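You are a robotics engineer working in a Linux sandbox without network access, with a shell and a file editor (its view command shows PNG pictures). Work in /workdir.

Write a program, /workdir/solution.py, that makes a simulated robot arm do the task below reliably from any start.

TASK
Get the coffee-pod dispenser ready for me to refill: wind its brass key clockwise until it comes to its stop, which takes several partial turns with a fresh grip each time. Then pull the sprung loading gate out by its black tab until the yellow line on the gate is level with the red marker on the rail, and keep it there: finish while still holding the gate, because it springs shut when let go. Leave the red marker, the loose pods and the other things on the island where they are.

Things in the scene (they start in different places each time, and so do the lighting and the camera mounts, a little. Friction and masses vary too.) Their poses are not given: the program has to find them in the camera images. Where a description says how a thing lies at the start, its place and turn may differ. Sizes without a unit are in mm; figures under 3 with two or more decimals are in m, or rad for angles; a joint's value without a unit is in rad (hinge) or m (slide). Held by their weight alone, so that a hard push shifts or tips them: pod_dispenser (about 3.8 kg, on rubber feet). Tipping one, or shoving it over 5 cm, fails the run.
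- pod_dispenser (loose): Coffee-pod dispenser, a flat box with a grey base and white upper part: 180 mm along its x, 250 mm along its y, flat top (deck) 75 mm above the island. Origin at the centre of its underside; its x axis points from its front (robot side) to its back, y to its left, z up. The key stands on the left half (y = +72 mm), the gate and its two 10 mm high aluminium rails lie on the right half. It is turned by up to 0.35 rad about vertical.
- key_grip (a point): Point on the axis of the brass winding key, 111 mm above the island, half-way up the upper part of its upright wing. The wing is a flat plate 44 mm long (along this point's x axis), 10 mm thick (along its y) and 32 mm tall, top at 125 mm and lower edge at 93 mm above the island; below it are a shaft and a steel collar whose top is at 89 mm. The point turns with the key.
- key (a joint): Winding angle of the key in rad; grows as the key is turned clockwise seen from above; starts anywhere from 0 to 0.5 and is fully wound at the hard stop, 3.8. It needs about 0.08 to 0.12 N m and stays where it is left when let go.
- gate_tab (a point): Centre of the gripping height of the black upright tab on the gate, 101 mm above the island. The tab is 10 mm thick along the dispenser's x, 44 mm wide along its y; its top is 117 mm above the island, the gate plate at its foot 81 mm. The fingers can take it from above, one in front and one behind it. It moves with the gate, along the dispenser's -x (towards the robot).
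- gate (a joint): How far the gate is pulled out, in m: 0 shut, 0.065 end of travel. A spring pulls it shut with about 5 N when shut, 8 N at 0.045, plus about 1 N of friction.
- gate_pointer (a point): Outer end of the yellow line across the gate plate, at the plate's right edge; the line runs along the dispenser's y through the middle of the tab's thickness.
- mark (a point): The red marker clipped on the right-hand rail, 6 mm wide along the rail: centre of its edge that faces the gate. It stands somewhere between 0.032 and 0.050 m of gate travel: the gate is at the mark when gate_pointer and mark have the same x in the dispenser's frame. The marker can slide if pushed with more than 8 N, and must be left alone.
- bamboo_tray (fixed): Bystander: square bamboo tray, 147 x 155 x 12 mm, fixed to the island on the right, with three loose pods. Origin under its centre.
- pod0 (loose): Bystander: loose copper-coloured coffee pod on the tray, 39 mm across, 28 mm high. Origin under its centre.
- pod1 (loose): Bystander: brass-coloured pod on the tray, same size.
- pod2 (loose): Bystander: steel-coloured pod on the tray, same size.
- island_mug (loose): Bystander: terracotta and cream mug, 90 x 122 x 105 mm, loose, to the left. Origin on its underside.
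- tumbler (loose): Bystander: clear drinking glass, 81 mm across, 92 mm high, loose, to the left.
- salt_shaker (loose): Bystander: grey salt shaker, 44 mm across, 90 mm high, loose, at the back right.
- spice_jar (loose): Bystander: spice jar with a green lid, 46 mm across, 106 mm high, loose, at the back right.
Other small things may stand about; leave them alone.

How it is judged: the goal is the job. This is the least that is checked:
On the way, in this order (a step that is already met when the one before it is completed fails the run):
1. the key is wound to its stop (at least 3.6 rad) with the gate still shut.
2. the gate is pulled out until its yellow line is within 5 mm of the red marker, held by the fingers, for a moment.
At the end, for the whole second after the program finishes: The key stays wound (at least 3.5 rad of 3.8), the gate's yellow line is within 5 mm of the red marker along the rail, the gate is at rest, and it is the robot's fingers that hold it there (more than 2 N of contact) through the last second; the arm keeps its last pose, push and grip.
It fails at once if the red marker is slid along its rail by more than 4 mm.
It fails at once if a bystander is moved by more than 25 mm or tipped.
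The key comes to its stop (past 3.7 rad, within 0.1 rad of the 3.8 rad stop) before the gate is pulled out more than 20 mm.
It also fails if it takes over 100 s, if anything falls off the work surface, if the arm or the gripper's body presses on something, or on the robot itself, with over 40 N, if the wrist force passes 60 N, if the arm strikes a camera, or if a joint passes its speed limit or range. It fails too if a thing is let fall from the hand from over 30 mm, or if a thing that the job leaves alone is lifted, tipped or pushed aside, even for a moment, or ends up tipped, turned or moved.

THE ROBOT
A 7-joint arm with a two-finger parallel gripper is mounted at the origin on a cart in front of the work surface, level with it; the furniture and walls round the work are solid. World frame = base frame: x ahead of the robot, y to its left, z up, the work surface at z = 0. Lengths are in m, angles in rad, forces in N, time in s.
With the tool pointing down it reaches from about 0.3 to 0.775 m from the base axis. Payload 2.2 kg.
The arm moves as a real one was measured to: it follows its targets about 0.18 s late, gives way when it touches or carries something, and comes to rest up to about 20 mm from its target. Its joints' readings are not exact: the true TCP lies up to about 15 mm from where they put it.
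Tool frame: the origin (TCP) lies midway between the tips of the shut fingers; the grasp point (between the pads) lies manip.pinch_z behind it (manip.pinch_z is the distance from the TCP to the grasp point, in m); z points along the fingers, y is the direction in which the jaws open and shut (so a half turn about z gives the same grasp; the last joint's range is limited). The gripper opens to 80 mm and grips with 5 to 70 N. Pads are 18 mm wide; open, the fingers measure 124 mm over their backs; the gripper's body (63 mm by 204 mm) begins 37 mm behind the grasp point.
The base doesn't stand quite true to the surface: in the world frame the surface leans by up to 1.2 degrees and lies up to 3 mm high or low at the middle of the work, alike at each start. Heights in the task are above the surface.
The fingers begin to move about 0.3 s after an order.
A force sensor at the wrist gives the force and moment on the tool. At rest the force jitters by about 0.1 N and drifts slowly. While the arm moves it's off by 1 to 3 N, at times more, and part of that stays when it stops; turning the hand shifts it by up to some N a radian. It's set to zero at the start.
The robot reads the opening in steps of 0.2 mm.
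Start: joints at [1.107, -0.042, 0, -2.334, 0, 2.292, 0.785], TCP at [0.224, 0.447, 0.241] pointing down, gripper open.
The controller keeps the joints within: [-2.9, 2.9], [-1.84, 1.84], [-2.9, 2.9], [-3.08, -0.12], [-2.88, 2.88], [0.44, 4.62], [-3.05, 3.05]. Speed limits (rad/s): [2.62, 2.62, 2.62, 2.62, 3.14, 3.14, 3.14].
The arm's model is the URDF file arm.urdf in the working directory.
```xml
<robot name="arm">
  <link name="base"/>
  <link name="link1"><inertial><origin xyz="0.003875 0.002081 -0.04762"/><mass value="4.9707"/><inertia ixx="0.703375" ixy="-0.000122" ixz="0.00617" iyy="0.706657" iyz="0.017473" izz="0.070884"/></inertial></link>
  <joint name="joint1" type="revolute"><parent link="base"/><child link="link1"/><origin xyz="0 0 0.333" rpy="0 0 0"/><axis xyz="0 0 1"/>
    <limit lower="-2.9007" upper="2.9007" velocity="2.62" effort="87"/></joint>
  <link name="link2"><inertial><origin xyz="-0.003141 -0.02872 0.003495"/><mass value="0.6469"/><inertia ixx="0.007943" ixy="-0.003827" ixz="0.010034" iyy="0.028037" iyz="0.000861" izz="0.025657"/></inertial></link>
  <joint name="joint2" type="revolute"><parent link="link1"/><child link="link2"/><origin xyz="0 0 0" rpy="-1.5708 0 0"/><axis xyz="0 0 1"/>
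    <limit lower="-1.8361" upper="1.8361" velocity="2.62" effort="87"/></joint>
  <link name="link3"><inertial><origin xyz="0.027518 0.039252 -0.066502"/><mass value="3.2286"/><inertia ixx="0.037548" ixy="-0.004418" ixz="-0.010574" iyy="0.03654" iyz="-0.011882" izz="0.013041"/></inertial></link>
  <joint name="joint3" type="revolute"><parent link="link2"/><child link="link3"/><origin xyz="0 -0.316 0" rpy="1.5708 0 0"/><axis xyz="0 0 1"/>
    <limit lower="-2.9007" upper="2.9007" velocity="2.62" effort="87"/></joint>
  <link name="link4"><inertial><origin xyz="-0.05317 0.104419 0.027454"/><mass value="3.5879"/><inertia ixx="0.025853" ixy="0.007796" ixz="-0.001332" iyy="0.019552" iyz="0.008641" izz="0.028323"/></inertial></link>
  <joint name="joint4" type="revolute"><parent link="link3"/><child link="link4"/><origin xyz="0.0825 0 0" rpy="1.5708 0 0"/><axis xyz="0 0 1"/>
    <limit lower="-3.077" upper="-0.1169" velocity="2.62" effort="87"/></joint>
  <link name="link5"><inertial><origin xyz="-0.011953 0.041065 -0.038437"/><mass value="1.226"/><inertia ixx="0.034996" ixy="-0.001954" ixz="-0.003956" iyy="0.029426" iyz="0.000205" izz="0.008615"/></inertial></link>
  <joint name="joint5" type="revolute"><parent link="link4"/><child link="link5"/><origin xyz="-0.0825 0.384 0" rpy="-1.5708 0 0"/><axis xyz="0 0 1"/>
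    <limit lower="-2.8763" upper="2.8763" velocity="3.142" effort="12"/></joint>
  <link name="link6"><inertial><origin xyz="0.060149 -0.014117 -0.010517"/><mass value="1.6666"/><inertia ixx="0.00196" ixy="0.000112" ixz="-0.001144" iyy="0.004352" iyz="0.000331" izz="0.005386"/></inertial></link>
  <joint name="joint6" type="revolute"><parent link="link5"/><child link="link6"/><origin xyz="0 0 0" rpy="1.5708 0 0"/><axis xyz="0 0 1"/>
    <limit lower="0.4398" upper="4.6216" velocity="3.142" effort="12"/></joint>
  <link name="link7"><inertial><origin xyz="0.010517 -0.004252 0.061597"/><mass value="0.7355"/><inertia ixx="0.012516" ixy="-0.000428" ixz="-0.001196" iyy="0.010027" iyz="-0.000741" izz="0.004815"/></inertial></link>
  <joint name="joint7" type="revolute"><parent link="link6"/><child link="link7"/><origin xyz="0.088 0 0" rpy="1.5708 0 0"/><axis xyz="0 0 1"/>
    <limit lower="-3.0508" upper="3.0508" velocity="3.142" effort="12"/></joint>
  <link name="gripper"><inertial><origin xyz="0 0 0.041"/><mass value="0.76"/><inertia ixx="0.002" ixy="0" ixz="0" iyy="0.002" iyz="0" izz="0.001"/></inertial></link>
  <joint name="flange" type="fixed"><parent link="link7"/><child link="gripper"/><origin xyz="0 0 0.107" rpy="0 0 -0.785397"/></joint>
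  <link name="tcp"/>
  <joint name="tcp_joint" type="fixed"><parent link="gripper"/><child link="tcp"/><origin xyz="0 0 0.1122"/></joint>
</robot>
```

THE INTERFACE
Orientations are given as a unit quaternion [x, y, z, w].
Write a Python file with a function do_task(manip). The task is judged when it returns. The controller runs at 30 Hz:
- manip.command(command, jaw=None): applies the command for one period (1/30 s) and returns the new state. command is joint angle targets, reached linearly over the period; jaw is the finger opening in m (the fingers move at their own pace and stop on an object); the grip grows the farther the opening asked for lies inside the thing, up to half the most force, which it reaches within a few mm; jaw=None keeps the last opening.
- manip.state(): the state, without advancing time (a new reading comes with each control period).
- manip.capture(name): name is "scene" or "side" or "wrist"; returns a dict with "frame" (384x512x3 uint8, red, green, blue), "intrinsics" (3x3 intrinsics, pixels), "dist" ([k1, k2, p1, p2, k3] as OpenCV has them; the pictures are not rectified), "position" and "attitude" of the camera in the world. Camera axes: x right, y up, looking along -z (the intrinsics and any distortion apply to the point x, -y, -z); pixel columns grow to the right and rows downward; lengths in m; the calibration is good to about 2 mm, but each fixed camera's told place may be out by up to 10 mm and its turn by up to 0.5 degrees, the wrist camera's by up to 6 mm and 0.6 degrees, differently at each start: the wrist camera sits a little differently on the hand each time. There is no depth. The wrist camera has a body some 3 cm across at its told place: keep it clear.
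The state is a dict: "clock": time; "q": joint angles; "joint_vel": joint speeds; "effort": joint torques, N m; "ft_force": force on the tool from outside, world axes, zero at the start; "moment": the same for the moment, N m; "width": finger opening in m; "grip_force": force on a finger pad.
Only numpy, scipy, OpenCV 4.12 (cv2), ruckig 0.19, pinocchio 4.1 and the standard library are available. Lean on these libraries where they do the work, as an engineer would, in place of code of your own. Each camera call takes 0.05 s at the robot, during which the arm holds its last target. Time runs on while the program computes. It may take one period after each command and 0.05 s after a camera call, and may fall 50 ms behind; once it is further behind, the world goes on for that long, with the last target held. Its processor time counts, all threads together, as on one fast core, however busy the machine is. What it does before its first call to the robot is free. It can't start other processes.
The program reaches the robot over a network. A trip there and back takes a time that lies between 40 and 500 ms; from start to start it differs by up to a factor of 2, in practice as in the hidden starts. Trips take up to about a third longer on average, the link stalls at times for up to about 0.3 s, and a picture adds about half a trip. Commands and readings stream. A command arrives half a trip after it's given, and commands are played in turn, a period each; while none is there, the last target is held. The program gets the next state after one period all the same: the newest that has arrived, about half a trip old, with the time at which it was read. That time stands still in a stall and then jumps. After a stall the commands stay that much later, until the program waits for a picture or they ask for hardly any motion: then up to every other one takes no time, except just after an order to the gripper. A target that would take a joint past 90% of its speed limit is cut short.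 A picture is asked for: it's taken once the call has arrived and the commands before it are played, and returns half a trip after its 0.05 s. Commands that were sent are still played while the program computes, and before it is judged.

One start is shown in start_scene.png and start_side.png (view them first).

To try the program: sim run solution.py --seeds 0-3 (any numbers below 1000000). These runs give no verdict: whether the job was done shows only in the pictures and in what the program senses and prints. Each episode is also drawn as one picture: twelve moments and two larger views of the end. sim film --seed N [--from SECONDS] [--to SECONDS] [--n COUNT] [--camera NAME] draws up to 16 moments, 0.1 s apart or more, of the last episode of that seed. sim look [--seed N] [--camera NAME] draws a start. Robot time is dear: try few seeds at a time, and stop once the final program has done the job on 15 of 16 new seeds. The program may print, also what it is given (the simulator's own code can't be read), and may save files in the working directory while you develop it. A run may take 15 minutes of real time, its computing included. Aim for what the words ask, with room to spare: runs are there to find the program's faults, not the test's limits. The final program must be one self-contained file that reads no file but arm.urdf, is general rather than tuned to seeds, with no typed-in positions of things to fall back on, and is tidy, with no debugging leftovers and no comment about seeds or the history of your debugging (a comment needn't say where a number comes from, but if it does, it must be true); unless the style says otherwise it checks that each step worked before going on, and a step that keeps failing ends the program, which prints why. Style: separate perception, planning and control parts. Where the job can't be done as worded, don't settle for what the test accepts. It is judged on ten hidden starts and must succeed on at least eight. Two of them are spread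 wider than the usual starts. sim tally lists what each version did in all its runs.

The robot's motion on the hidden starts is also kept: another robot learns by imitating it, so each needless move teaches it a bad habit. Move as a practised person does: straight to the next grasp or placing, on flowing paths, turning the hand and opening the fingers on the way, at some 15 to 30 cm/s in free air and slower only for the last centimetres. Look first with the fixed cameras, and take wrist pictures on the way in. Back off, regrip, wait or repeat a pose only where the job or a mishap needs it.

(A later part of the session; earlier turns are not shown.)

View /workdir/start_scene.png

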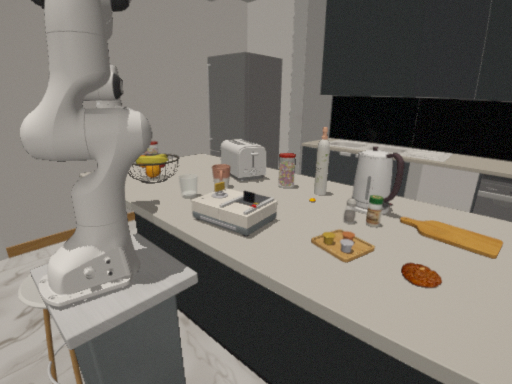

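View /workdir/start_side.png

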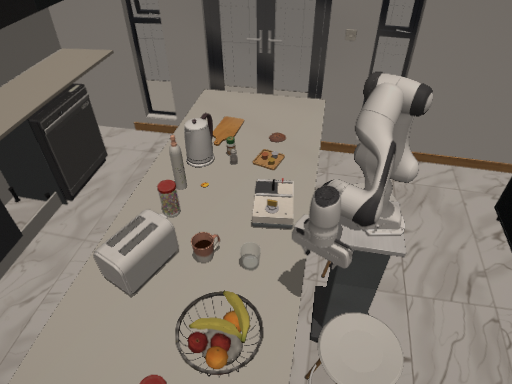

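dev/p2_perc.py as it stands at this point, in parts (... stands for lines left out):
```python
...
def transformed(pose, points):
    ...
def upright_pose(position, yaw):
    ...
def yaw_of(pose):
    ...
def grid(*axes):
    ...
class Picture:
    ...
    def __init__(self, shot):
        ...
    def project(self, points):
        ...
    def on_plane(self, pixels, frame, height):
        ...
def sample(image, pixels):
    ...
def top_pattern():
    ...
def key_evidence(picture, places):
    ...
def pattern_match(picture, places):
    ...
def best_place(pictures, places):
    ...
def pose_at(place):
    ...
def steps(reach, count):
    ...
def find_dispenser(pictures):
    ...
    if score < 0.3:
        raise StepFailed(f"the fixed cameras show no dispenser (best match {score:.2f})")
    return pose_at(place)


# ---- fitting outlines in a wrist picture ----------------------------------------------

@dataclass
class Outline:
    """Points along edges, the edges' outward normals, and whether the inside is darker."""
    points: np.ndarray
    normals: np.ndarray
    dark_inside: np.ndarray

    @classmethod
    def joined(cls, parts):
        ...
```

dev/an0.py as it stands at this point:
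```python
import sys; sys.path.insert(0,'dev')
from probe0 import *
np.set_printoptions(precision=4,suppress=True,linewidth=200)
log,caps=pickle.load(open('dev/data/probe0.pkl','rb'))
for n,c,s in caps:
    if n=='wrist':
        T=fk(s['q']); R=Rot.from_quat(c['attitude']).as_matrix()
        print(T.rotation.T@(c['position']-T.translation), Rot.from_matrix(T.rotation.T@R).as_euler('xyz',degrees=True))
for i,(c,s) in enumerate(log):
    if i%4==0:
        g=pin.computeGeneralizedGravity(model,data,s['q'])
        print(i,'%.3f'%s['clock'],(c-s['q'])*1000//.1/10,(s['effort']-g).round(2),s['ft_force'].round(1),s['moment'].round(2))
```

```bash
cd /workdir; python3 - <<'E'
s=open('dev/p2_perc.py').read()
s=s[:s.index('@dataclass\nclass Outline')]
s+='''# An outline is an array with a row for each point on an edge: its position (3), the edge's
# direction (3), and 1 if the side to the left is known to be the darker one, else 0.

def outline_along(corners, spacing, dark_left):
    """The outline along an open polygon, keeping off its corners."""
    rows = []
    for start, end in zip(corners, corners[1:]):
        length = np.linalg.norm(end - start)
        count = max(1, round(length / spacing))
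        rows += [np.r_[start + (end - start) * (i + 0.5) / count, (end - start) / length, dark_left]
                 for i in range(count)]
    return np.array(rows)


def rectangle(xs, ys, z):
    return np.array([[xs[i], ys[j], z] for i, j in ((0, 0), (1, 0), (1, 1), (0, 1), (0, 0))])


def circle(centre, radius, z, sides):
    angle = np.linspace(0, 2 * np.pi, sides + 1)
    return np.c_[centre[0] + radius * np.cos(angle), centre[1] + radius * np.sin(angle),
                 np.full(sides + 1, z)]


def dispenser_outline(eye):
    """The deck's rim and the silhouettes of the dark parts on it, as seen from `eye`."""
    parts = np.vstack(
        [outline_along(rectangle(PLATE_X, PLATE_Y, PLATE_Z), 0.005, True),
         outline_along(circle(KEY_GRIP, DISC_RADIUS, DISC_Z, 48), 0.004, True)]
        + [outline_along(circle(c, SCREW_RADIUS, SCREW_Z, 14), 0.004, True) for c in SCREWS])
    side_in_view = np.cross(eye - parts[:, :3], parts[:, 3:6])[:, 2] > 0
    parts[side_in_view, 2] = DECK_Z
    return np.vstack([parts, outline_along(rectangle(DECK_X, DECK_Y, DECK_Z), 0.005, False)])


def outline_pixels(picture, outline, pose):
    """An outline's pixels, and the unit normals there that point to its right."""
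    pixels = picture.project(transformed(pose, outline[:, :3]))
    ahead = picture.project(transformed(pose, outline[:, :3] + 1e-4 * outline[:, 3:6])) - pixels
    ahead /= np.linalg.norm(ahead, axis=1, keepdims=True)
    return pixels, np.c_[-ahead[:, 1], ahead[:, 0]]


def nearby_edges(picture, pixels, normals, dark_left, reach):
    """The strongest edge within `reach` pixels along each normal, and a weight from 0 to 1."""
    offsets = np.arange(-reach, reach + 0.1, 0.25)
    line = pixels[:, None] + offsets[:, None] * normals[:, None]
    rise = (sample(picture.colour, line + normals[:, None])
            - sample(picture.colour, line - normals[:, None]))
    strength = np.nan_to_num(np.where(dark_left[:, None] > 0, rise.mean(2), abs(rise).mean(2)))
    best = (strength * (1 - 0.4 * (offsets / reach) ** 2)).argmax(1)
    rows = np.arange(len(pixels))
    weights = np.clip((strength[rows, best] - 0.02) / 0.1, 0, 1)
    return line[rows, best], weights * (abs(offsets[best]) < reach)


def fit_outline(picture, outline, pose, leeway, reaches):
    """Move `pose` until the outline lies on the picture's edges.

    `leeway` is the expected error of each of the pose's three shifts and three turns.
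    Returns the pose and the share of the outline in view that lies on an edge.
    """
    def moved(change):
        shift, turn = np.split(change * leeway, 2)
        return pose * pin.SE3(pin.exp3(turn), shift)

    def misses(change):
        pixels = picture.project(transformed(moved(change), outline[:, :3]))
        return ((pixels - edges) * normals).sum(1)

    change = np.zeros(6)
    for reach in reaches:
        pixels, normals = outline_pixels(picture, outline, moved(change))
        edges, weights = nearby_edges(picture, pixels, normals, outline[:, 6], reach)
        change = least_squares(lambda c: np.r_[misses(c) * weights, c], change,
                               loss="cauchy", f_scale=reach / 4, max_nfev=8).x
    in_view = np.isfinite(sample(picture.tone, pixels[None])[0])
    on_edge = (abs(misses(change)) < 1.5) & (weights > 0.2)
    return moved(change), on_edge.sum() / max(in_view.sum(), 1)


def locate_dispenser(picture, rough):
    """Exact pose of the dispenser, from a wrist picture taken above its key."""
    start = np.r_[transformed(rough, KEY_GRIP * [1, 1, 0]), yaw_of(rough)]
    place, _ = best_place([picture], start + grid(steps(0.048, 13), steps(0.048, 13), [0.0],
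                                                  steps(0.12, 3)))
    for reach in (0.016, 0.006):
        sight = place[:3] + [0, 0, DECK_Z] - picture.pose.translation
        depths = np.outer(steps(1.2 * reach, 3), np.r_[sight / np.linalg.norm(sight), 0])
        around = grid(steps(reach / 2, 5), steps(reach / 2, 5), [0.0], steps(5 * reach, 5))
        place, _ = best_place([picture], (place + around[:, None] + depths).reshape(-1, 4))
    pose = pose_at(place)
    outline = dispenser_outline(pose.actInv(picture.pose).translation)
    pose, share = fit_outline(picture, outline, pose, np.array([0.01] * 3 + [0.01, 0.01, 0.05]),
                              (10, 7, 5, 3, 2))
    if share < 0.4:
        raise StepFailed(f"only {share:.0%} of the dispenser's outline fits the wrist picture")
    return pose


# ---- the key and the gate -------------------------------------------------------------

def wing_corners(angle):
    """Points whose convex hull is the key's rounded wing at a winding angle."""
    half = np.array([*WING_SIZE, WING_Z[1] - WING_Z[0]]) / 2
    signs = grid([-1, 1], [-1, 1], [-1, 1])
    bulges = np.vstack([np.eye(3), (1 - np.eye(3)) / np.sqrt(2)]) * WING_ROUNDING
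    points = (signs[:, None] * (half - WING_ROUNDING + bulges)).reshape(-1, 3)
    return transformed(upright_pose([*KEY_GRIP[:2], np.mean(WING_Z)], -angle), points)


def key_angle(picture, dispenser):
    """The key's winding angle before it is touched: the best cover of the brass in view."""
    def hull(angle):
        pixels = picture.project(transformed(dispenser, wing_corners(angle)))
        return cv2.convexHull(pixels.astype(np.float32))

    angles = np.arange(KEY_START[0] - 0.3, KEY_START[1] + 0.3, 0.01)
    swept = np.zeros(picture.tone.shape, np.uint8)
    for angle in angles[::10]:
        cv2.fillConvexPoly(swept, hull(angle).round().astype(np.int32), 1)
    left, top, width, height = cv2.boundingRect(cv2.dilate(swept, np.ones((15, 15))))
    if not width:
        raise StepFailed("the key is outside the wrist picture")
    window = picture.yellowness[top:top + height, left:left + width]
    brass = window > np.mean(np.percentile(window, [30, 92]))

    def overlap(angle):
        wing = np.zeros(brass.shape, np.uint8)
        cv2.fillConvexPoly(wing, ((hull(angle) - [left, top]) * 16).astype(np.int32), 1, shift=4)
        return (wing & brass).sum() / (wing | brass).sum()

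    overlaps = gaussian_filter1d([overlap(angle) for angle in angles], 2.0)
    if overlaps.max() < 0.6:
        raise StepFailed(f"the key's wing is not where expected (overlap {overlaps.max():.2f})")
    return angles[overlaps.argmax()]


def stripe_x(picture, colour, dispenser, ys, height, name):
    """The x of a stripe of `colour` that lies across the gate's way between `ys`."""
    xs = np.arange(TAB_GRIP[0] - GATE_TRAVEL - 0.015, TAB_GRIP[0] + 0.015, 0.00025)
    points = transformed(dispenser, grid(xs, np.linspace(*ys, 12), [height]))
    seen = sample(colour, picture.project(points).reshape(len(xs), -1, 2))
    profile = np.nan_to_num(seen).mean(1)
    profile -= np.median(profile)
    peak = profile.argmax()
    if profile[peak] < 0.25:
        raise StepFailed(f"the {name} is not in the wrist picture")
    weights = np.maximum(profile - profile[peak] / 2, 0) * (abs(xs - xs[peak]) < 0.007)
    return np.average(xs, weights=weights)


def pull_left(picture, dispenser):
    """How much farther the gate must come out to bring its line level with the marker."""
    line = stripe_x(picture, picture.yellowness, dispenser, (-0.098, -0.088), PLATE_Z,
                    "yellow line")
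    marker = stripe_x(picture, picture.redness, dispenser, (-0.117, -0.107), MARKER_Z,
                      "red marker")
    return line - marker


'''
open('dev/p2_perc.py','w').write(s)
E
cat dev/p1_head.py dev/p2_perc.py > solution.py
cat > dev/t1.py <<'E'
import sys,pickle,time; sys.path.insert(0,'.')
from solution import *
np.set_printoptions(precision=4,suppress=True,linewidth=200)
log,caps=pickle.load(open('dev/data/probe0.pkl','rb'))
t=time.process_time();d=find_dispenser([Picture(caps[i][1]) for i in (0,1)]);print(d.translation,yaw_of(d),time.process_time()-t)
def draw(p,d,ang=None):
    im=np.clip((np.exp(p.colour)-12)*1.5,0,255).astype('u1')[...,::-1];im=cv2.resize(im,None,fx=1.8,fy=1.8)
    px,_=outline_pixels(p,dispenser_outline(d.actInv(p.pose).translation),d)
    for a in px: cv2.circle(im,tuple(((a+.5)*1.8-.5).round().astype(int)),1,(0,0,255),-1)
    if ang is not None: cv2.polylines(im,[cv2.convexHull(((p.project(transformed(d,wing_corners(ang)))+.5)*1.8-.5).round().astype('i4'))],True,(0,255,0))
    return im
if __name__=='__main__':
  ims=[]
  for i in (3,4,5,8):
    t=time.process_time();p=Picture(caps[i][1]);e=locate_dispenser(p,d);a=key_angle(p,e);print(e.translation,pin.log3(e.rotation),a,time.process_time()-t);ims.append(draw(p,e,a))
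  cv2.imwrite('dev/v.png',np.vstack([np.hstack(ims[:2]),np.hstack(ims[2:])]))
  ims=[]
  for s in range(24):
    ps=[Picture(dict(caps[i][1],frame=cv2.imread(f'dev/looks/{n}_{s}.png')[...,::-1])) for i,n in((1,'side'),)]
    e=find_dispenser(ps);print(s,e.translation,round(yaw_of(e),2),best_place(ps,np.r_[transformed(e,KEY_GRIP*[1,1,0]),yaw_of(e)][None])[1].round(2))
    ims.append(draw(ps[0],e)[270:480,340:600])
  cv2.imwrite('dev/v2.png',np.vstack([np.hstack(ims[i:i+6]) for i in range(0,24,6)]))
E
python3 dev/t1.py
```

View /workdir/dev/v.png

View /workdir/dev/v2.png

```text
[ 0.5551 -0.0186  0.    ] 0.3374999999999999 0.17494298900000005
Traceback (most recent call last):
  File "/workdir/dev/t1.py", line 15, in <module>
    t=time.process_time();p=Picture(caps[i][1]);e=locate_dispenser(p,d);a=key_angle(p,e);print(e.translation,pin.log3(e.rotation),a,time.process_time()-t);ims.append(draw(p,e,a))
                                                                          ~~~~~~~~~^^^^^
  File "/workdir/solution.py", line 296, in key_angle
    raise StepFailed(f"the key's wing is not where expected (overlap {overlaps.max():.2f})")
solution.StepFailed: the key's wing is not where expected (overlap 0.44)
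```

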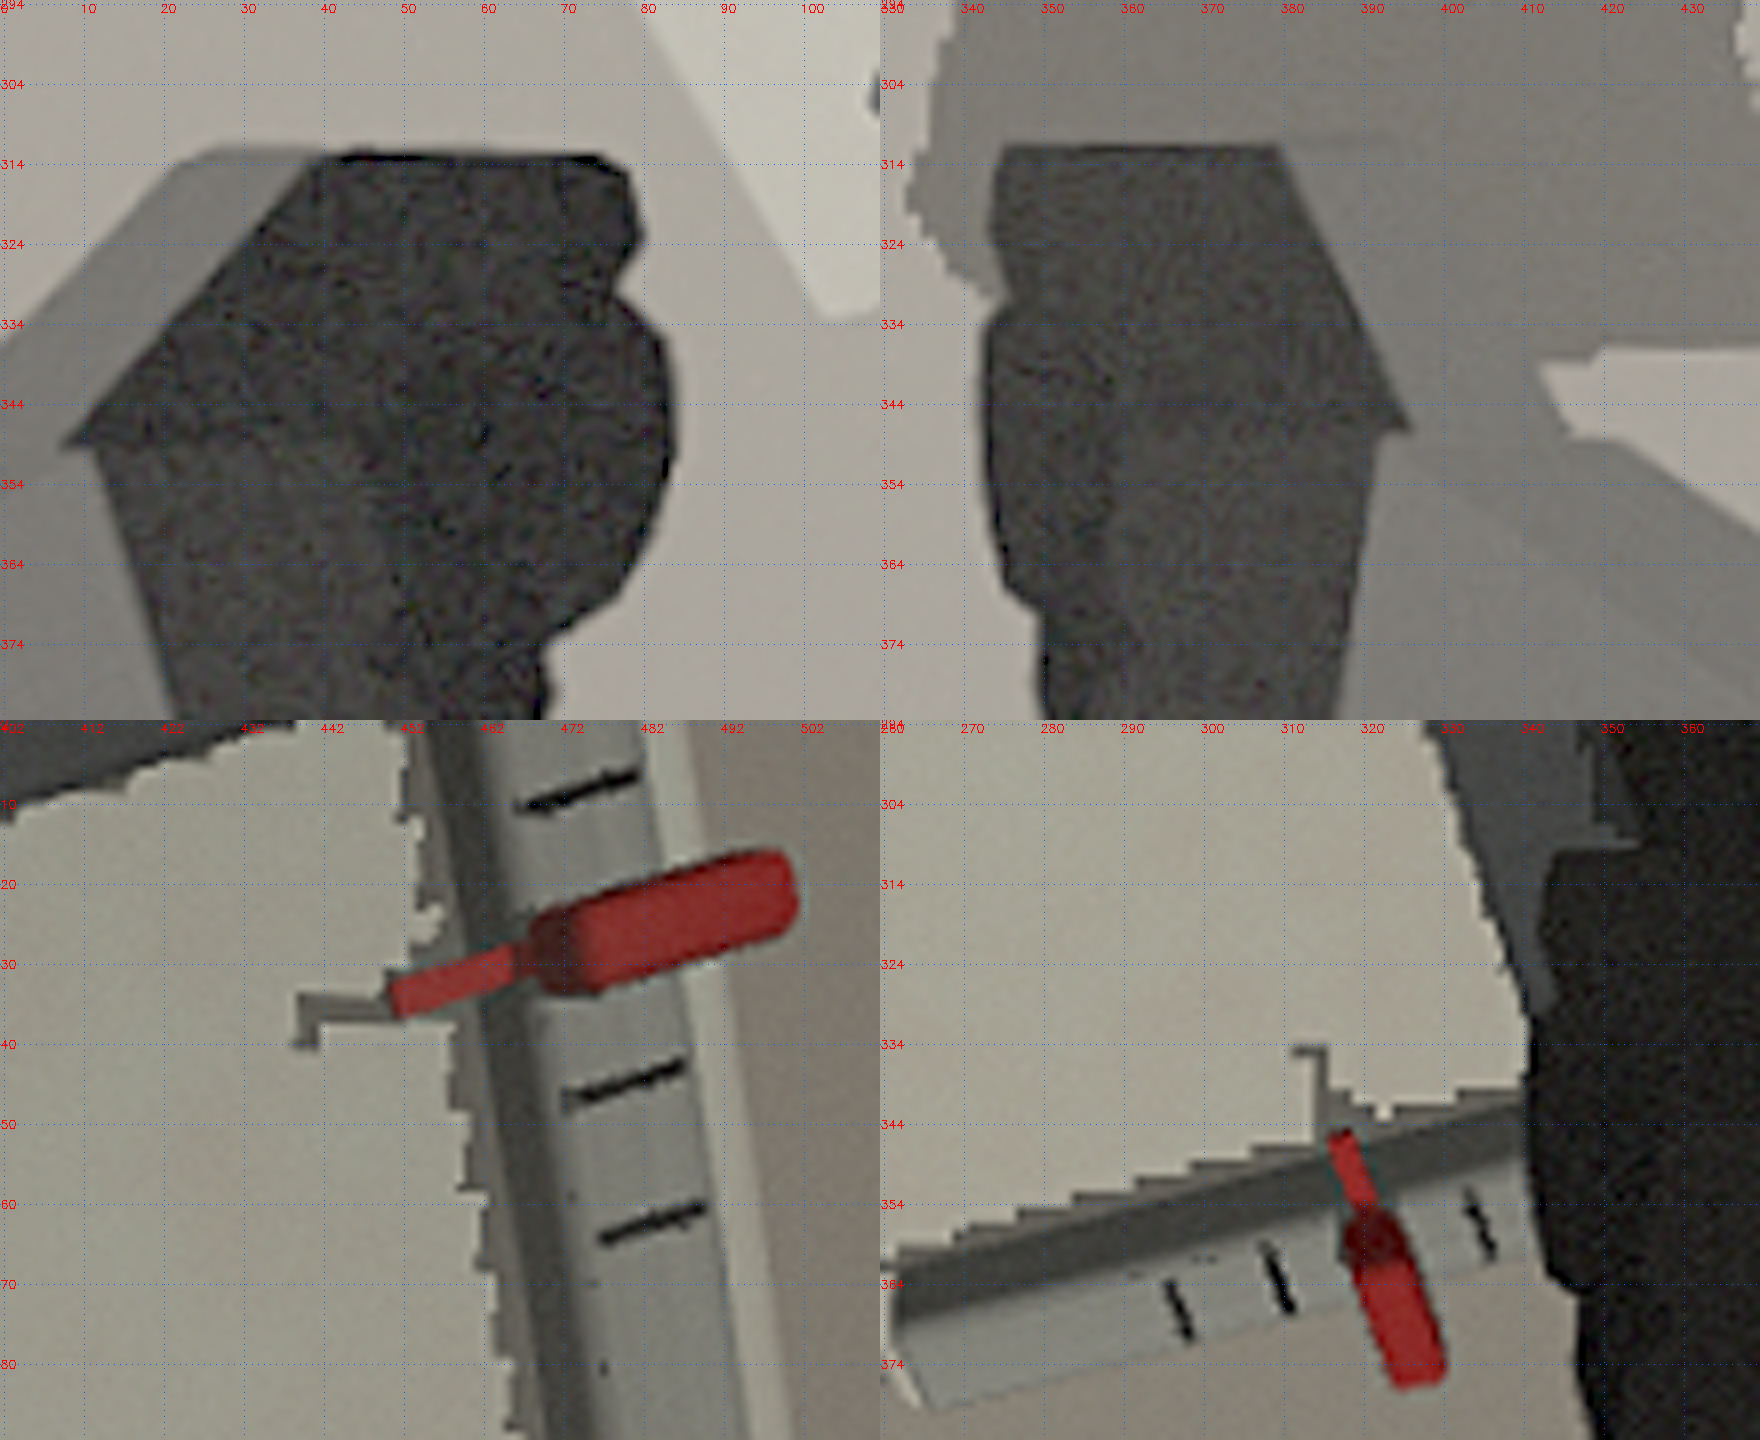

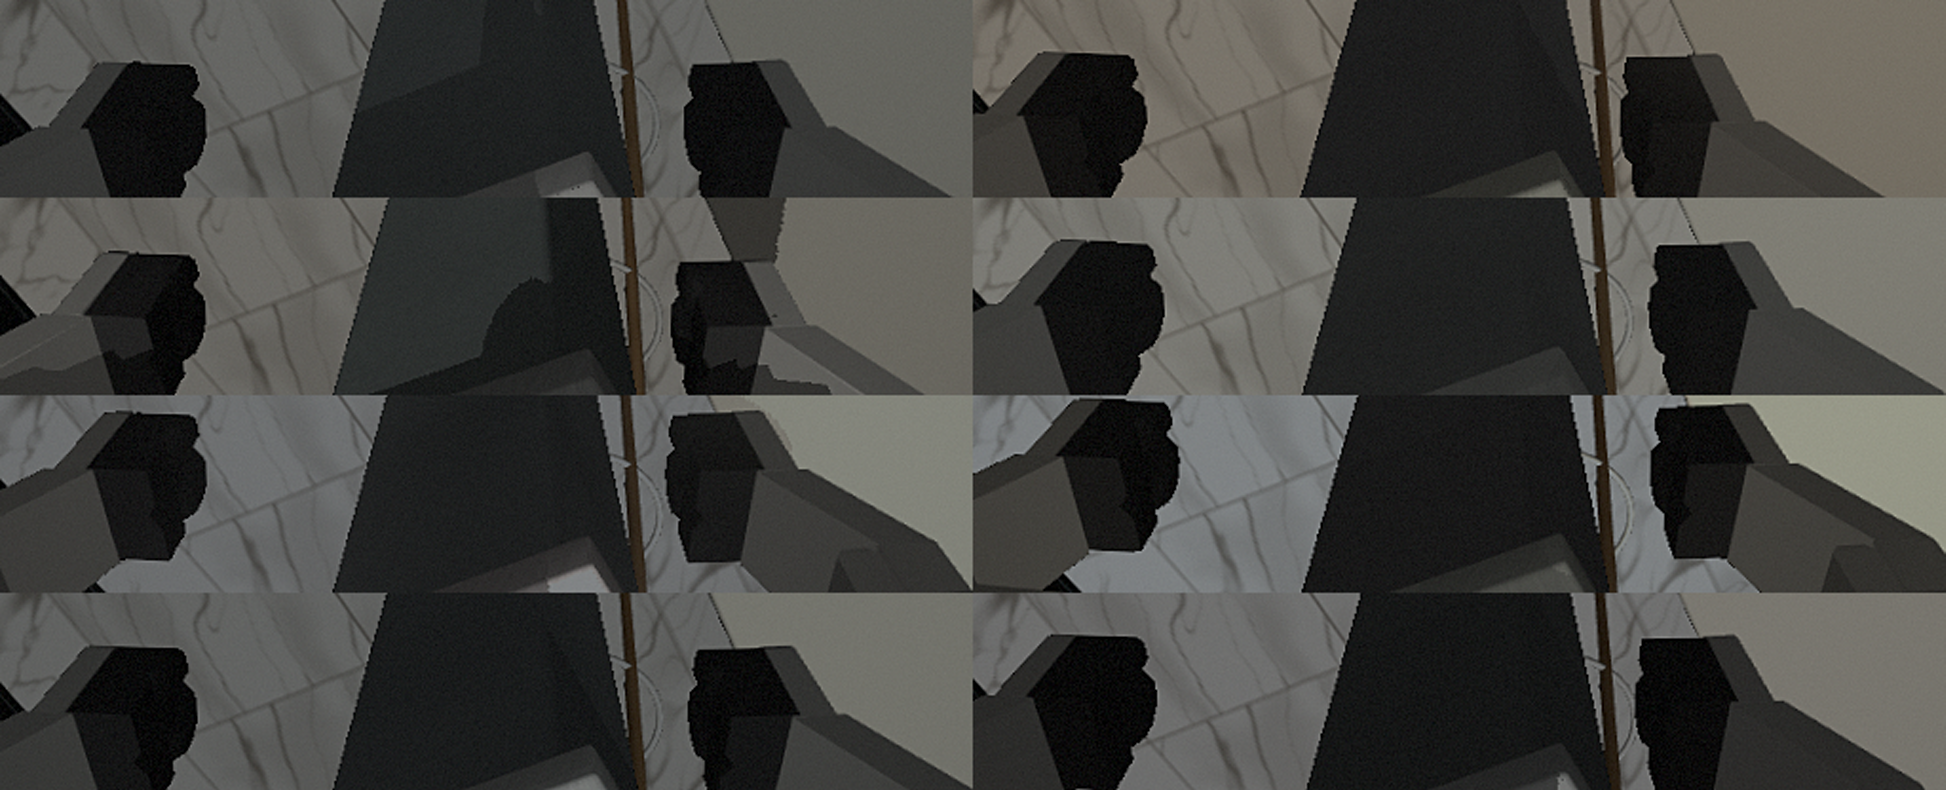

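```bash
cd /workdir; python3 - <<'E'
s=open('dev/p2_perc.py').read()
s=s.replace("brass = window > np.mean(np.percentile(window, [30, 92]))","plain, yellowest = np.percentile(window, [25, 97])\n    brass = window > plain + 0.4 * (yellowest - plain)")
open('dev/p2_perc.py','w').write(s)
s=open('dev/t1.py').read()
s=s.replace("a=key_angle(p,e);","a=tr(key_angle,p,e);").replace("def draw","def tr(f,*a):\n    try: return f(*a)\n    except StepFailed as e: print(e);return 0.15\ndef draw")
open('dev/t1.py','w').write(s)
E
cat dev/p1_head.py dev/p2_perc.py > solution.py; python3 dev/t1.py
```

```text
[ 0.5551 -0.0186  0.    ] 0.3374999999999999 0.1689319199999999
the key's wing is not where expected (overlap 0.44)
[ 0.5682 -0.0141 -0.0091] [0.0558 0.0064 0.2997] 0.15 0.06640257999999988
[ 0.5695 -0.0164  0.0021] [-0.0238 -0.0047  0.3178] 0.10000000000000037 0.06322470000000013
[ 0.5783 -0.0192  0.0063] [-0.0517 -0.0134  0.3139] 0.12000000000000038 0.0654474599999999
[ 0.5717 -0.0262  0.0068] [-0.0352 -0.0499  0.3223] 0.1500000000000004 0.06682226999999985
0 [ 0.588  -0.0602  0.    ] -0.38 0.88
1 [ 0.5525 -0.0173  0.    ] 0.3 0.85
2 [ 0.6114 -0.0503  0.    ] -0.34 0.89
3 [ 0.5653 -0.0398  0.    ] -0.04 0.87
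4 [ 0.628  -0.0522  0.    ] -0.38 0.76
5 [0.4907 0.0822 0.    ] -0.19 0.88
6 [0.4963 0.0126 0.    ] -0.15 0.89
7 [0.4809 0.0287 0.    ] -0.3 0.86
8 [ 0.6435 -0.0237  0.    ] 0.19 0.82
9 [ 0.5338 -0.0289  0.    ] 0.15 0.78
10 [0.6244 0.0167 0.    ] -0.34 0.8
11 [ 0.652  -0.0202  0.    ] -0.38 0.88
12 [0.4805 0.0148 0.    ] -0.26 0.87
13 [0.4571 0.1919 0.    ] -0.22 0.88
14 [ 0.6005 -0.0717  0.    ] 0.19 0.87
15 [0.5074 0.0727 0.    ] -0.34 0.87
16 [0.4699 0.022  0.    ] -0.11 0.88
17 [ 0.6219 -0.103   0.    ] -0.11 0.9
18 [0.6004 0.0727 0.    ] -0.34 0.9
19 [0.63   0.0788 0.    ] -0.38 0.86
20 [ 0.5923 -0.1198  0.    ] -0.04 0.82
21 [ 0.6139 -0.0193  0.    ] -0.3 0.83
22 [ 0.5871 -0.0561  0.    ] 0.11 0.79
23 [0.6379 0.1087 0.    ] -0.3 0.85
```

View /workdir/dev/v.png

View /workdir/dev/v2.png

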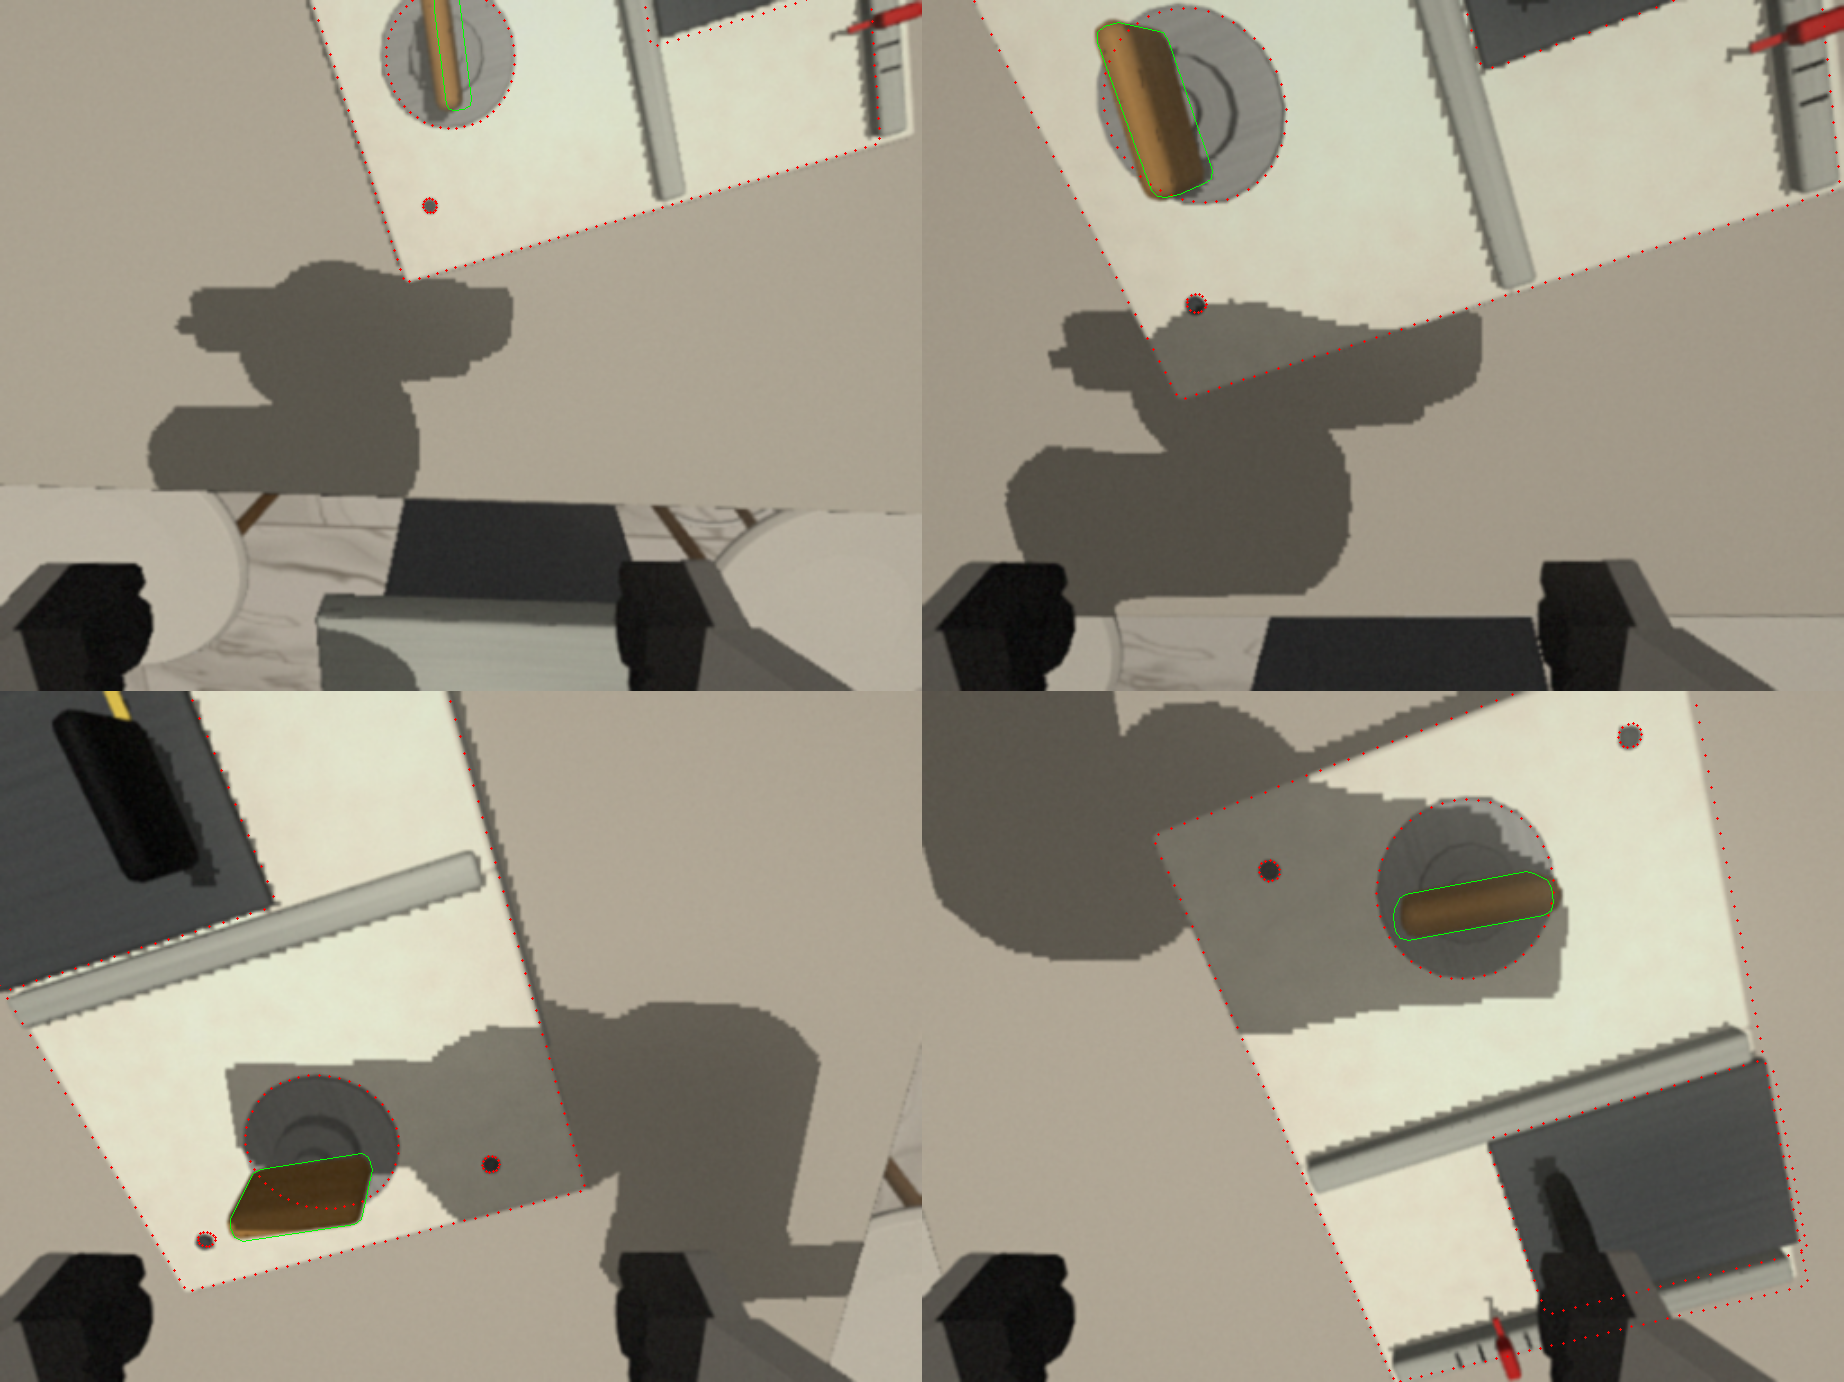

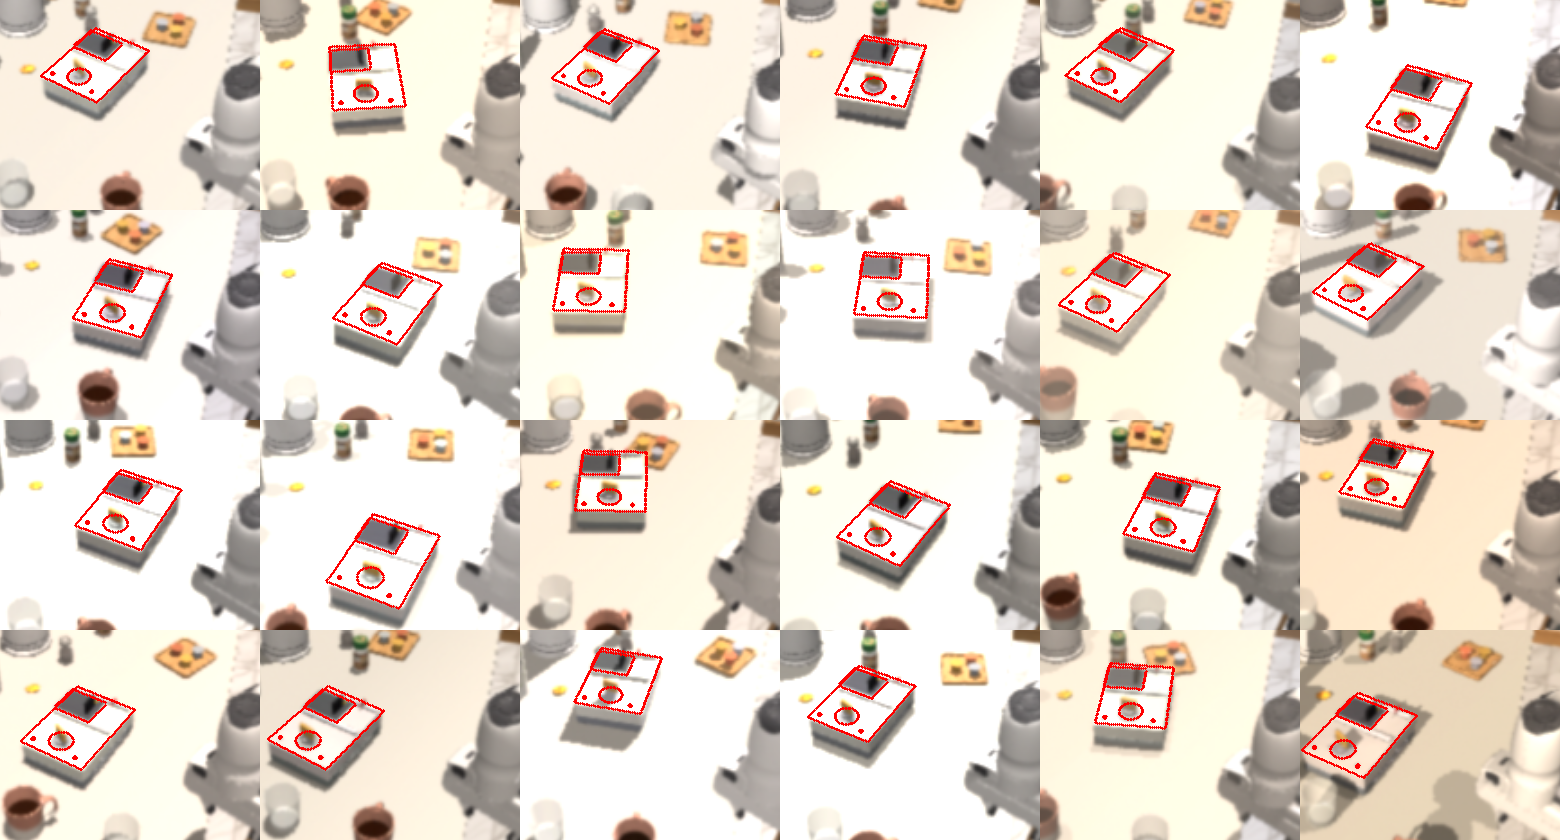

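```bash
cd /workdir; cat > dev/p3_plan.py <<'E'
# ======================================================================================
# Planning
# ======================================================================================
# A hand pose is the array [x, y, z, yaw, lean about x, lean about y, elbow swivel]: the TCP,
# the turn of the downward hand about its own axis, that axis' lean, and the third joint.
# A path is an array of hand poses, one for each control period.

PERIOD = 1 / 30
YAW, LEAN, SWIVEL = 3, slice(4, 6), 6
WRIST_LIMIT = 2.92                      # the last joint is planned to stay below this


@dataclass(frozen=True)
class Pace:
    speed: float
    acceleration: float
    turn_speed: float
    turn_acceleration: float


FREE = Pace(0.29, 0.7, 2.1, 4.5)
APPROACH = Pace(0.18, 0.45, 1.5, 4.0)
WORK = Pace(0.07, 0.2, 1.5, 3.5)


class Kinematics:
    """The arm's model."""

    def __init__(self):
        self.model = pin.buildModelFromUrdf("arm.urdf")
        self.data = self.model.createData()

    def tcp(self, q):
        pin.framesForwardKinematics(self.model, self.data, q)
        return self.data.oMf[self.model.getFrameId("tcp")].copy()

    def jacobian(self, q, frame="tcp"):
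        return pin.computeFrameJacobian(self.model, self.data, q, self.model.getFrameId(frame),
                                        pin.LOCAL_WORLD_ALIGNED)

    def inertia(self, q):
        return pin.crba(self.model, self.data, q)

    def hand_pose(self, q):
        tcp = self.tcp(q)
        lean = np.cross([0, 0, 1], -tcp.rotation[:, 2])
        flat = pin.exp3(-lean) @ tcp.rotation[:, 0]
        unwrapped = q[0] + q[2] - q[6] + np.pi / 4
        yaw = unwrapped + np.angle((flat[0] + 1j * flat[1]) * np.exp(-1j * unwrapped))
        return np.r_[tcp.translation, yaw, lean[:2], q[2]]

    def joints(self, hand, q):
        """The joint angles for a hand pose, found from the nearby angles `q`."""
        rotation = (pin.exp3(np.r_[hand[LEAN], 0.0]) @ pin.exp3(np.array([0.0, 0.0, hand[YAW]]))
                    @ np.diag([1.0, -1.0, -1.0]))
        q = np.r_[q[:2], hand[SWIVEL], q[3:]]
        free = [0, 1, 3, 4, 5, 6]
        for _ in range(40):
            tcp = self.tcp(q)
            error = np.r_[hand[:3] - tcp.translation, pin.log3(rotation @ tcp.rotation.T)]
            if abs(error).max() < 1e-6:
                return q
            step = np.linalg.solve(self.jacobian(q)[:, free], error)
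            q[free] += step / max(1.0, abs(step).max() / 0.3)
        raise StepFailed(f"the hand cannot reach {hand[:3].round(3)}")


def hand_at(dispenser, point, yaw):
    """The hand square above the deck, its TCP at `point` and turned by `yaw` on the dispenser."""
    lean = np.cross([0, 0, 1], dispenser.rotation[:, 2])
    return np.r_[transformed(dispenser, point), yaw_of(dispenser) + yaw, lean[:2], 0.0]


def raised(hand, height):
    return hand + np.r_[0, 0, height, np.zeros(4)]


def turned(hand, clockwise):
    return hand - np.r_[0, 0, 0, clockwise, np.zeros(3)]


def path(corners, pace):
    """A smooth path from rest to rest: the Bezier curve with these hand poses as corners."""
    degree = len(corners) - 1
    curve = BSpline(np.repeat([0.0, 1.0], degree + 1), np.array(corners), degree)
    along = np.linspace(0, 1, 200)
    strides = np.diff(curve(along), axis=0)
    shift, turn = np.linalg.norm(strides[:, :3], axis=1), np.linalg.norm(strides[:, 3:], axis=1)
    # Progress is counted in seconds at full pace.
    progress = np.r_[0, np.cumsum(np.hypot(shift / pace.speed, turn / pace.turn_speed) + 1e-9)]
    acceleration = min(pace.acceleration / pace.speed, pace.turn_acceleration / pace.turn_speed)

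    move, timing = ruckig.InputParameter(1), ruckig.Trajectory(1)
    move.current_position, move.target_position = [0.0], [progress[-1]]
    move.max_velocity, move.max_acceleration = [1.0], [acceleration]
    move.max_jerk = [acceleration / 0.15]
    ruckig.Ruckig(1).calculate(move, timing)
    times = np.linspace(0, timing.duration, int(timing.duration / PERIOD) + 3)[1:]
    return curve(np.interp([timing.at_time(t)[0][0] for t in times], progress, along))


E
cat > dev/p4_ctrl.py <<'E'
# ======================================================================================
# Control
# ======================================================================================
# The arm's servo is a soft spring and damper, in the joints and at the flange. Each target is
# led by the stretch that this spring needs to overcome damping, inertia, friction and load.

JOINT_STIFFNESS = np.diag([40.0, 30.0, 50.0, 25.0, 35.0, 25.0, 10.0])
JOINT_DAMPING = np.diag([4.0, 6.0, 5.0, 5.0, 3.0, 2.0, 1.0])
FLANGE_STIFFNESS = np.diag([400.0] * 3 + [15.0] * 3)
FLANGE_DAMPING = np.diag([37.0] * 3 + [2.0] * 3)
ROTOR_INERTIA = np.diag([0.1] * 7)
JOINT_FRICTION = np.array([0.8, 1.1, 0.8, 1.0, 0.4, 0.57, 0.52])
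EXTRA_WEIGHT = 2.4                      # of the hand, which the servo does not make up for
FORCE_LIMIT = 25.0


class Arm:
    """Streams paths to the robot and keeps its newest state."""

    def __init__(self, manip):
        self.manip = manip
        self.kinematics = Kinematics()
        self.state = manip.state()
        self.q = np.array(self.state["q"], float)           # as planned
        self.hand = self.kinematics.hand_pose(self.q)       # as planned
        self.sliding = np.zeros(7)                          # each joint's friction, -1 to 1
        self.target = self.q
        self.jaw = None

    def measured_hand(self):
        return self.kinematics.hand_pose(np.array(self.state["q"], float))

    def picture(self, camera):
        shot = self.manip.capture(camera)
        self.state = self.manip.state()
        return Picture(shot)

    def led_target(self, q, velocity, acceleration, force):
        flange, tcp = self.kinematics.jacobian(q, "gripper"), self.kinematics.jacobian(q)
        torque = ((JOINT_DAMPING + flange.T @ FLANGE_DAMPING @ flange) @ velocity
                  + (self.kinematics.inertia(q) + ROTOR_INERTIA) @ acceleration
                  + JOINT_FRICTION * self.sliding
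                  + flange[2] * EXTRA_WEIGHT + tcp.T @ force)
        return q + np.linalg.solve(JOINT_STIFFNESS + flange.T @ FLANGE_STIFFNESS @ flange, torque)

    def tick(self):
        self.state = self.manip.command(self.target, jaw=self.jaw)
        force = np.linalg.norm(self.state["ft_force"])
        if force > FORCE_LIMIT:
            raise StepFailed(f"the hand ran into something ({force:.0f} N)")

    def follow(self, hands, jaws=(), wrench=None, until=None):
        """Follow a path; True if it was cut short because `until` held for a state.

        `jaws` lists finger orders as (time, opening); a negative time counts from the end.
        `wrench` gives, for a hand pose, the force and moment the hand has to exert there.
        """
        angles = [self.q]
        for hand in hands:
            angles.append(self.kinematics.joints(hand, angles[-1]))
        angles = np.array(angles + angles[-1:])
        velocities = np.gradient(angles, PERIOD, axis=0)
        accelerations = np.gradient(velocities, PERIOD, axis=0)
        velocities[-2] = accelerations[-2] = 0
        orders = [(round(t / PERIOD) + (len(hands) if t < 0 else 0), w) for t, w in jaws]
        for i, hand in enumerate(hands):
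            self.sliding += np.clip((angles[i + 2] - angles[i + 1]) / 0.0005, -0.5, 0.5)
            self.sliding = np.clip(self.sliding, -1, 1)
            self.hand, self.q = hand, angles[i + 1]
            self.target = self.led_target(self.q, velocities[i + 1], accelerations[i + 1],
                                          wrench(hand) if wrench else np.zeros(6))
            self.jaw = next((w for at, w in reversed(orders) if at <= i), self.jaw)
            self.tick()
            if until and until(self.state):
                return True
        return False

    def wait(self, until, timeout):
        """Hold the last target until `until` holds for the state; False if it never does."""
        for _ in range(round(timeout / PERIOD)):
            if until(self.state):
                return True
            self.tick()
        return until(self.state)


E
cat dev/p1_head.py dev/p2_perc.py dev/p3_plan.py dev/p4_ctrl.py > solution.py
cat > dev/rec.py <<'E'
import pickle,numpy as np,os,glob
class Rec:
    def __init__(s,m): s.m=m;s.pinch_z=m.pinch_z;s.log=[];s.caps=[];s.arm=None
    def state(s): return s.m.state()
    def command(s,c,jaw=None):
        st=s.m.command(c,jaw=jaw);s.log.append(dict(st,cmd=np.array(c),jaw=jaw,plan=s.arm.q.copy() if s.arm else None,ncap=len(s.caps)));return st
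    def capture(s,n):
        c=s.m.capture(n);s.caps.append((n,c,s.m.state()));return c
    def save(s,name):
        import zlib
        f=f'dev/data/{name}_{zlib.crc32(np.asarray(s.caps[0][1]["position"]).tobytes())%10000:04d}.pkl'
        pickle.dump((s.log,s.caps),open(f,'wb'));print('saved',f)
E
cat > dev/calib.py <<'E'
import sys; sys.path[:0]=['/workdir','/workdir/dev']
from solution import *
from rec import Rec
def do_task(m):
    m=Rec(m);arm=Arm(m);m.arm=arm
    try:
        d=find_dispenser([arm.picture(n) for n in('side','scene')]);print(d.translation,yaw_of(d))
        def go(p,yaw,jaw=None,lean=(0,0),hold=.1):
            h=hand_at(d,np.array(p),yaw);h[LEAN]=lean
            arm.follow(path([arm.hand,h],FREE),[(0,jaw)] if jaw is not None else [])
            arm.wait(lambda s:False,hold);pic=arm.picture('wrist');print(((arm.measured_hand()-h)*1000).round(1),arm.state['width']);return pic
        go([.005,.072,.205],-.25,hold=0)
        go([.005,.02,.26],0,.045,hold=.5)
        go([.005,-.02,.19],-1.2,.012,hold=.2)
        go([.005,-.062,.16],-1.5,.0,hold=.3)
        go([.0,.03,.21],1.57,.08)
        go([.02,.03,.22],3.0,.06)
        go([.02,.04,.2],2.0,.08,lean=(.25,0))
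        go([.0,.02,.2],.6,.08,lean=(0,-.25))
    finally: m.save('cal')
E
sim run dev/calib.py --seeds 11; sim run dev/calib.py --seeds 16
```

```text
seed 11: ran (18.53 s, 0.23 s of it while the program computed)
  peaks (forces smoothed over 0.04 s; joint_speed as a share of its limit): {'wrist_N': 0.83, 'joint_speed': 0.68}
  printed:
    [ 0.67597584 -0.00116519  0.        ] -0.375
    [-0.7  0.7 -1.2  2.2  0.1 -1.3 -0.1] 0.0804
    [-0.4  1.  -1.7  3.  -0.  -1.5 -0.1] 0.04488
    [-1.3  0.6 -1.6  2.1 -0.   1.2 -0.1] 0.012
    [-1.5  0.9 -1.6  1.9  0.1  1.6 -0.1] 0.00048
    [-0.4  1.5 -1.2  2.4  0.  -2.6 -0.1] 0.07992
    [-1.1  1.1 -1.6  2.7 -0.2  0.8 -0.3] 0.060000000000000005
    [-0.8 -0.2 -1.4  4.2 -9.  -0.1 -0.3] 0.07992
    [-0.5  1.7 -1.5  1.4  5.6  0.5 -0.3] 0.07992
    saved dev/data/cal_0035.pkl
seed 11 drawn, picture: /workdir/pics/film_2_11.png
1 run
seed 16: ran (17.86 s, 0.23 s of it while the program computed)
  peaks (forces smoothed over 0.04 s; joint_speed as a share of its limit): {'wrist_N': 0.88, 'joint_speed': 0.69}
  printed:
    [0.47494868 0.03301646 0.        ] -0.11250000000000002
    [-0.6  0.3 -1.3  2.6  0.4 -1.7  0.1] 0.0804
    [-0.2  0.4 -1.7  2.9  0.2 -2.   0.1] 0.04488
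    [-1.2  0.1 -1.5  1.8 -0.   0.6  0.1] 0.012
    [-1.5  0.5 -1.5  1.7  0.1  1.   0.1] 0.00048
    [-0.3  1.2 -1.6  2.1  0.2 -1.8  0.1] 0.07992
    [-1.2  0.5 -1.7  2.2 -0.1  1.   0. ] 0.060000000000000005
    [-1.2 -0.8 -1.5  5.  -8.6  1.1  0. ] 0.07992
    [-0.5  0.4 -1.4  0.1  4.4  1.1 -0. ] 0.07992
    saved dev/data/cal_2577.pkl
seed 16 drawn, picture: /workdir/pics/film_3_16.png
1 run
```

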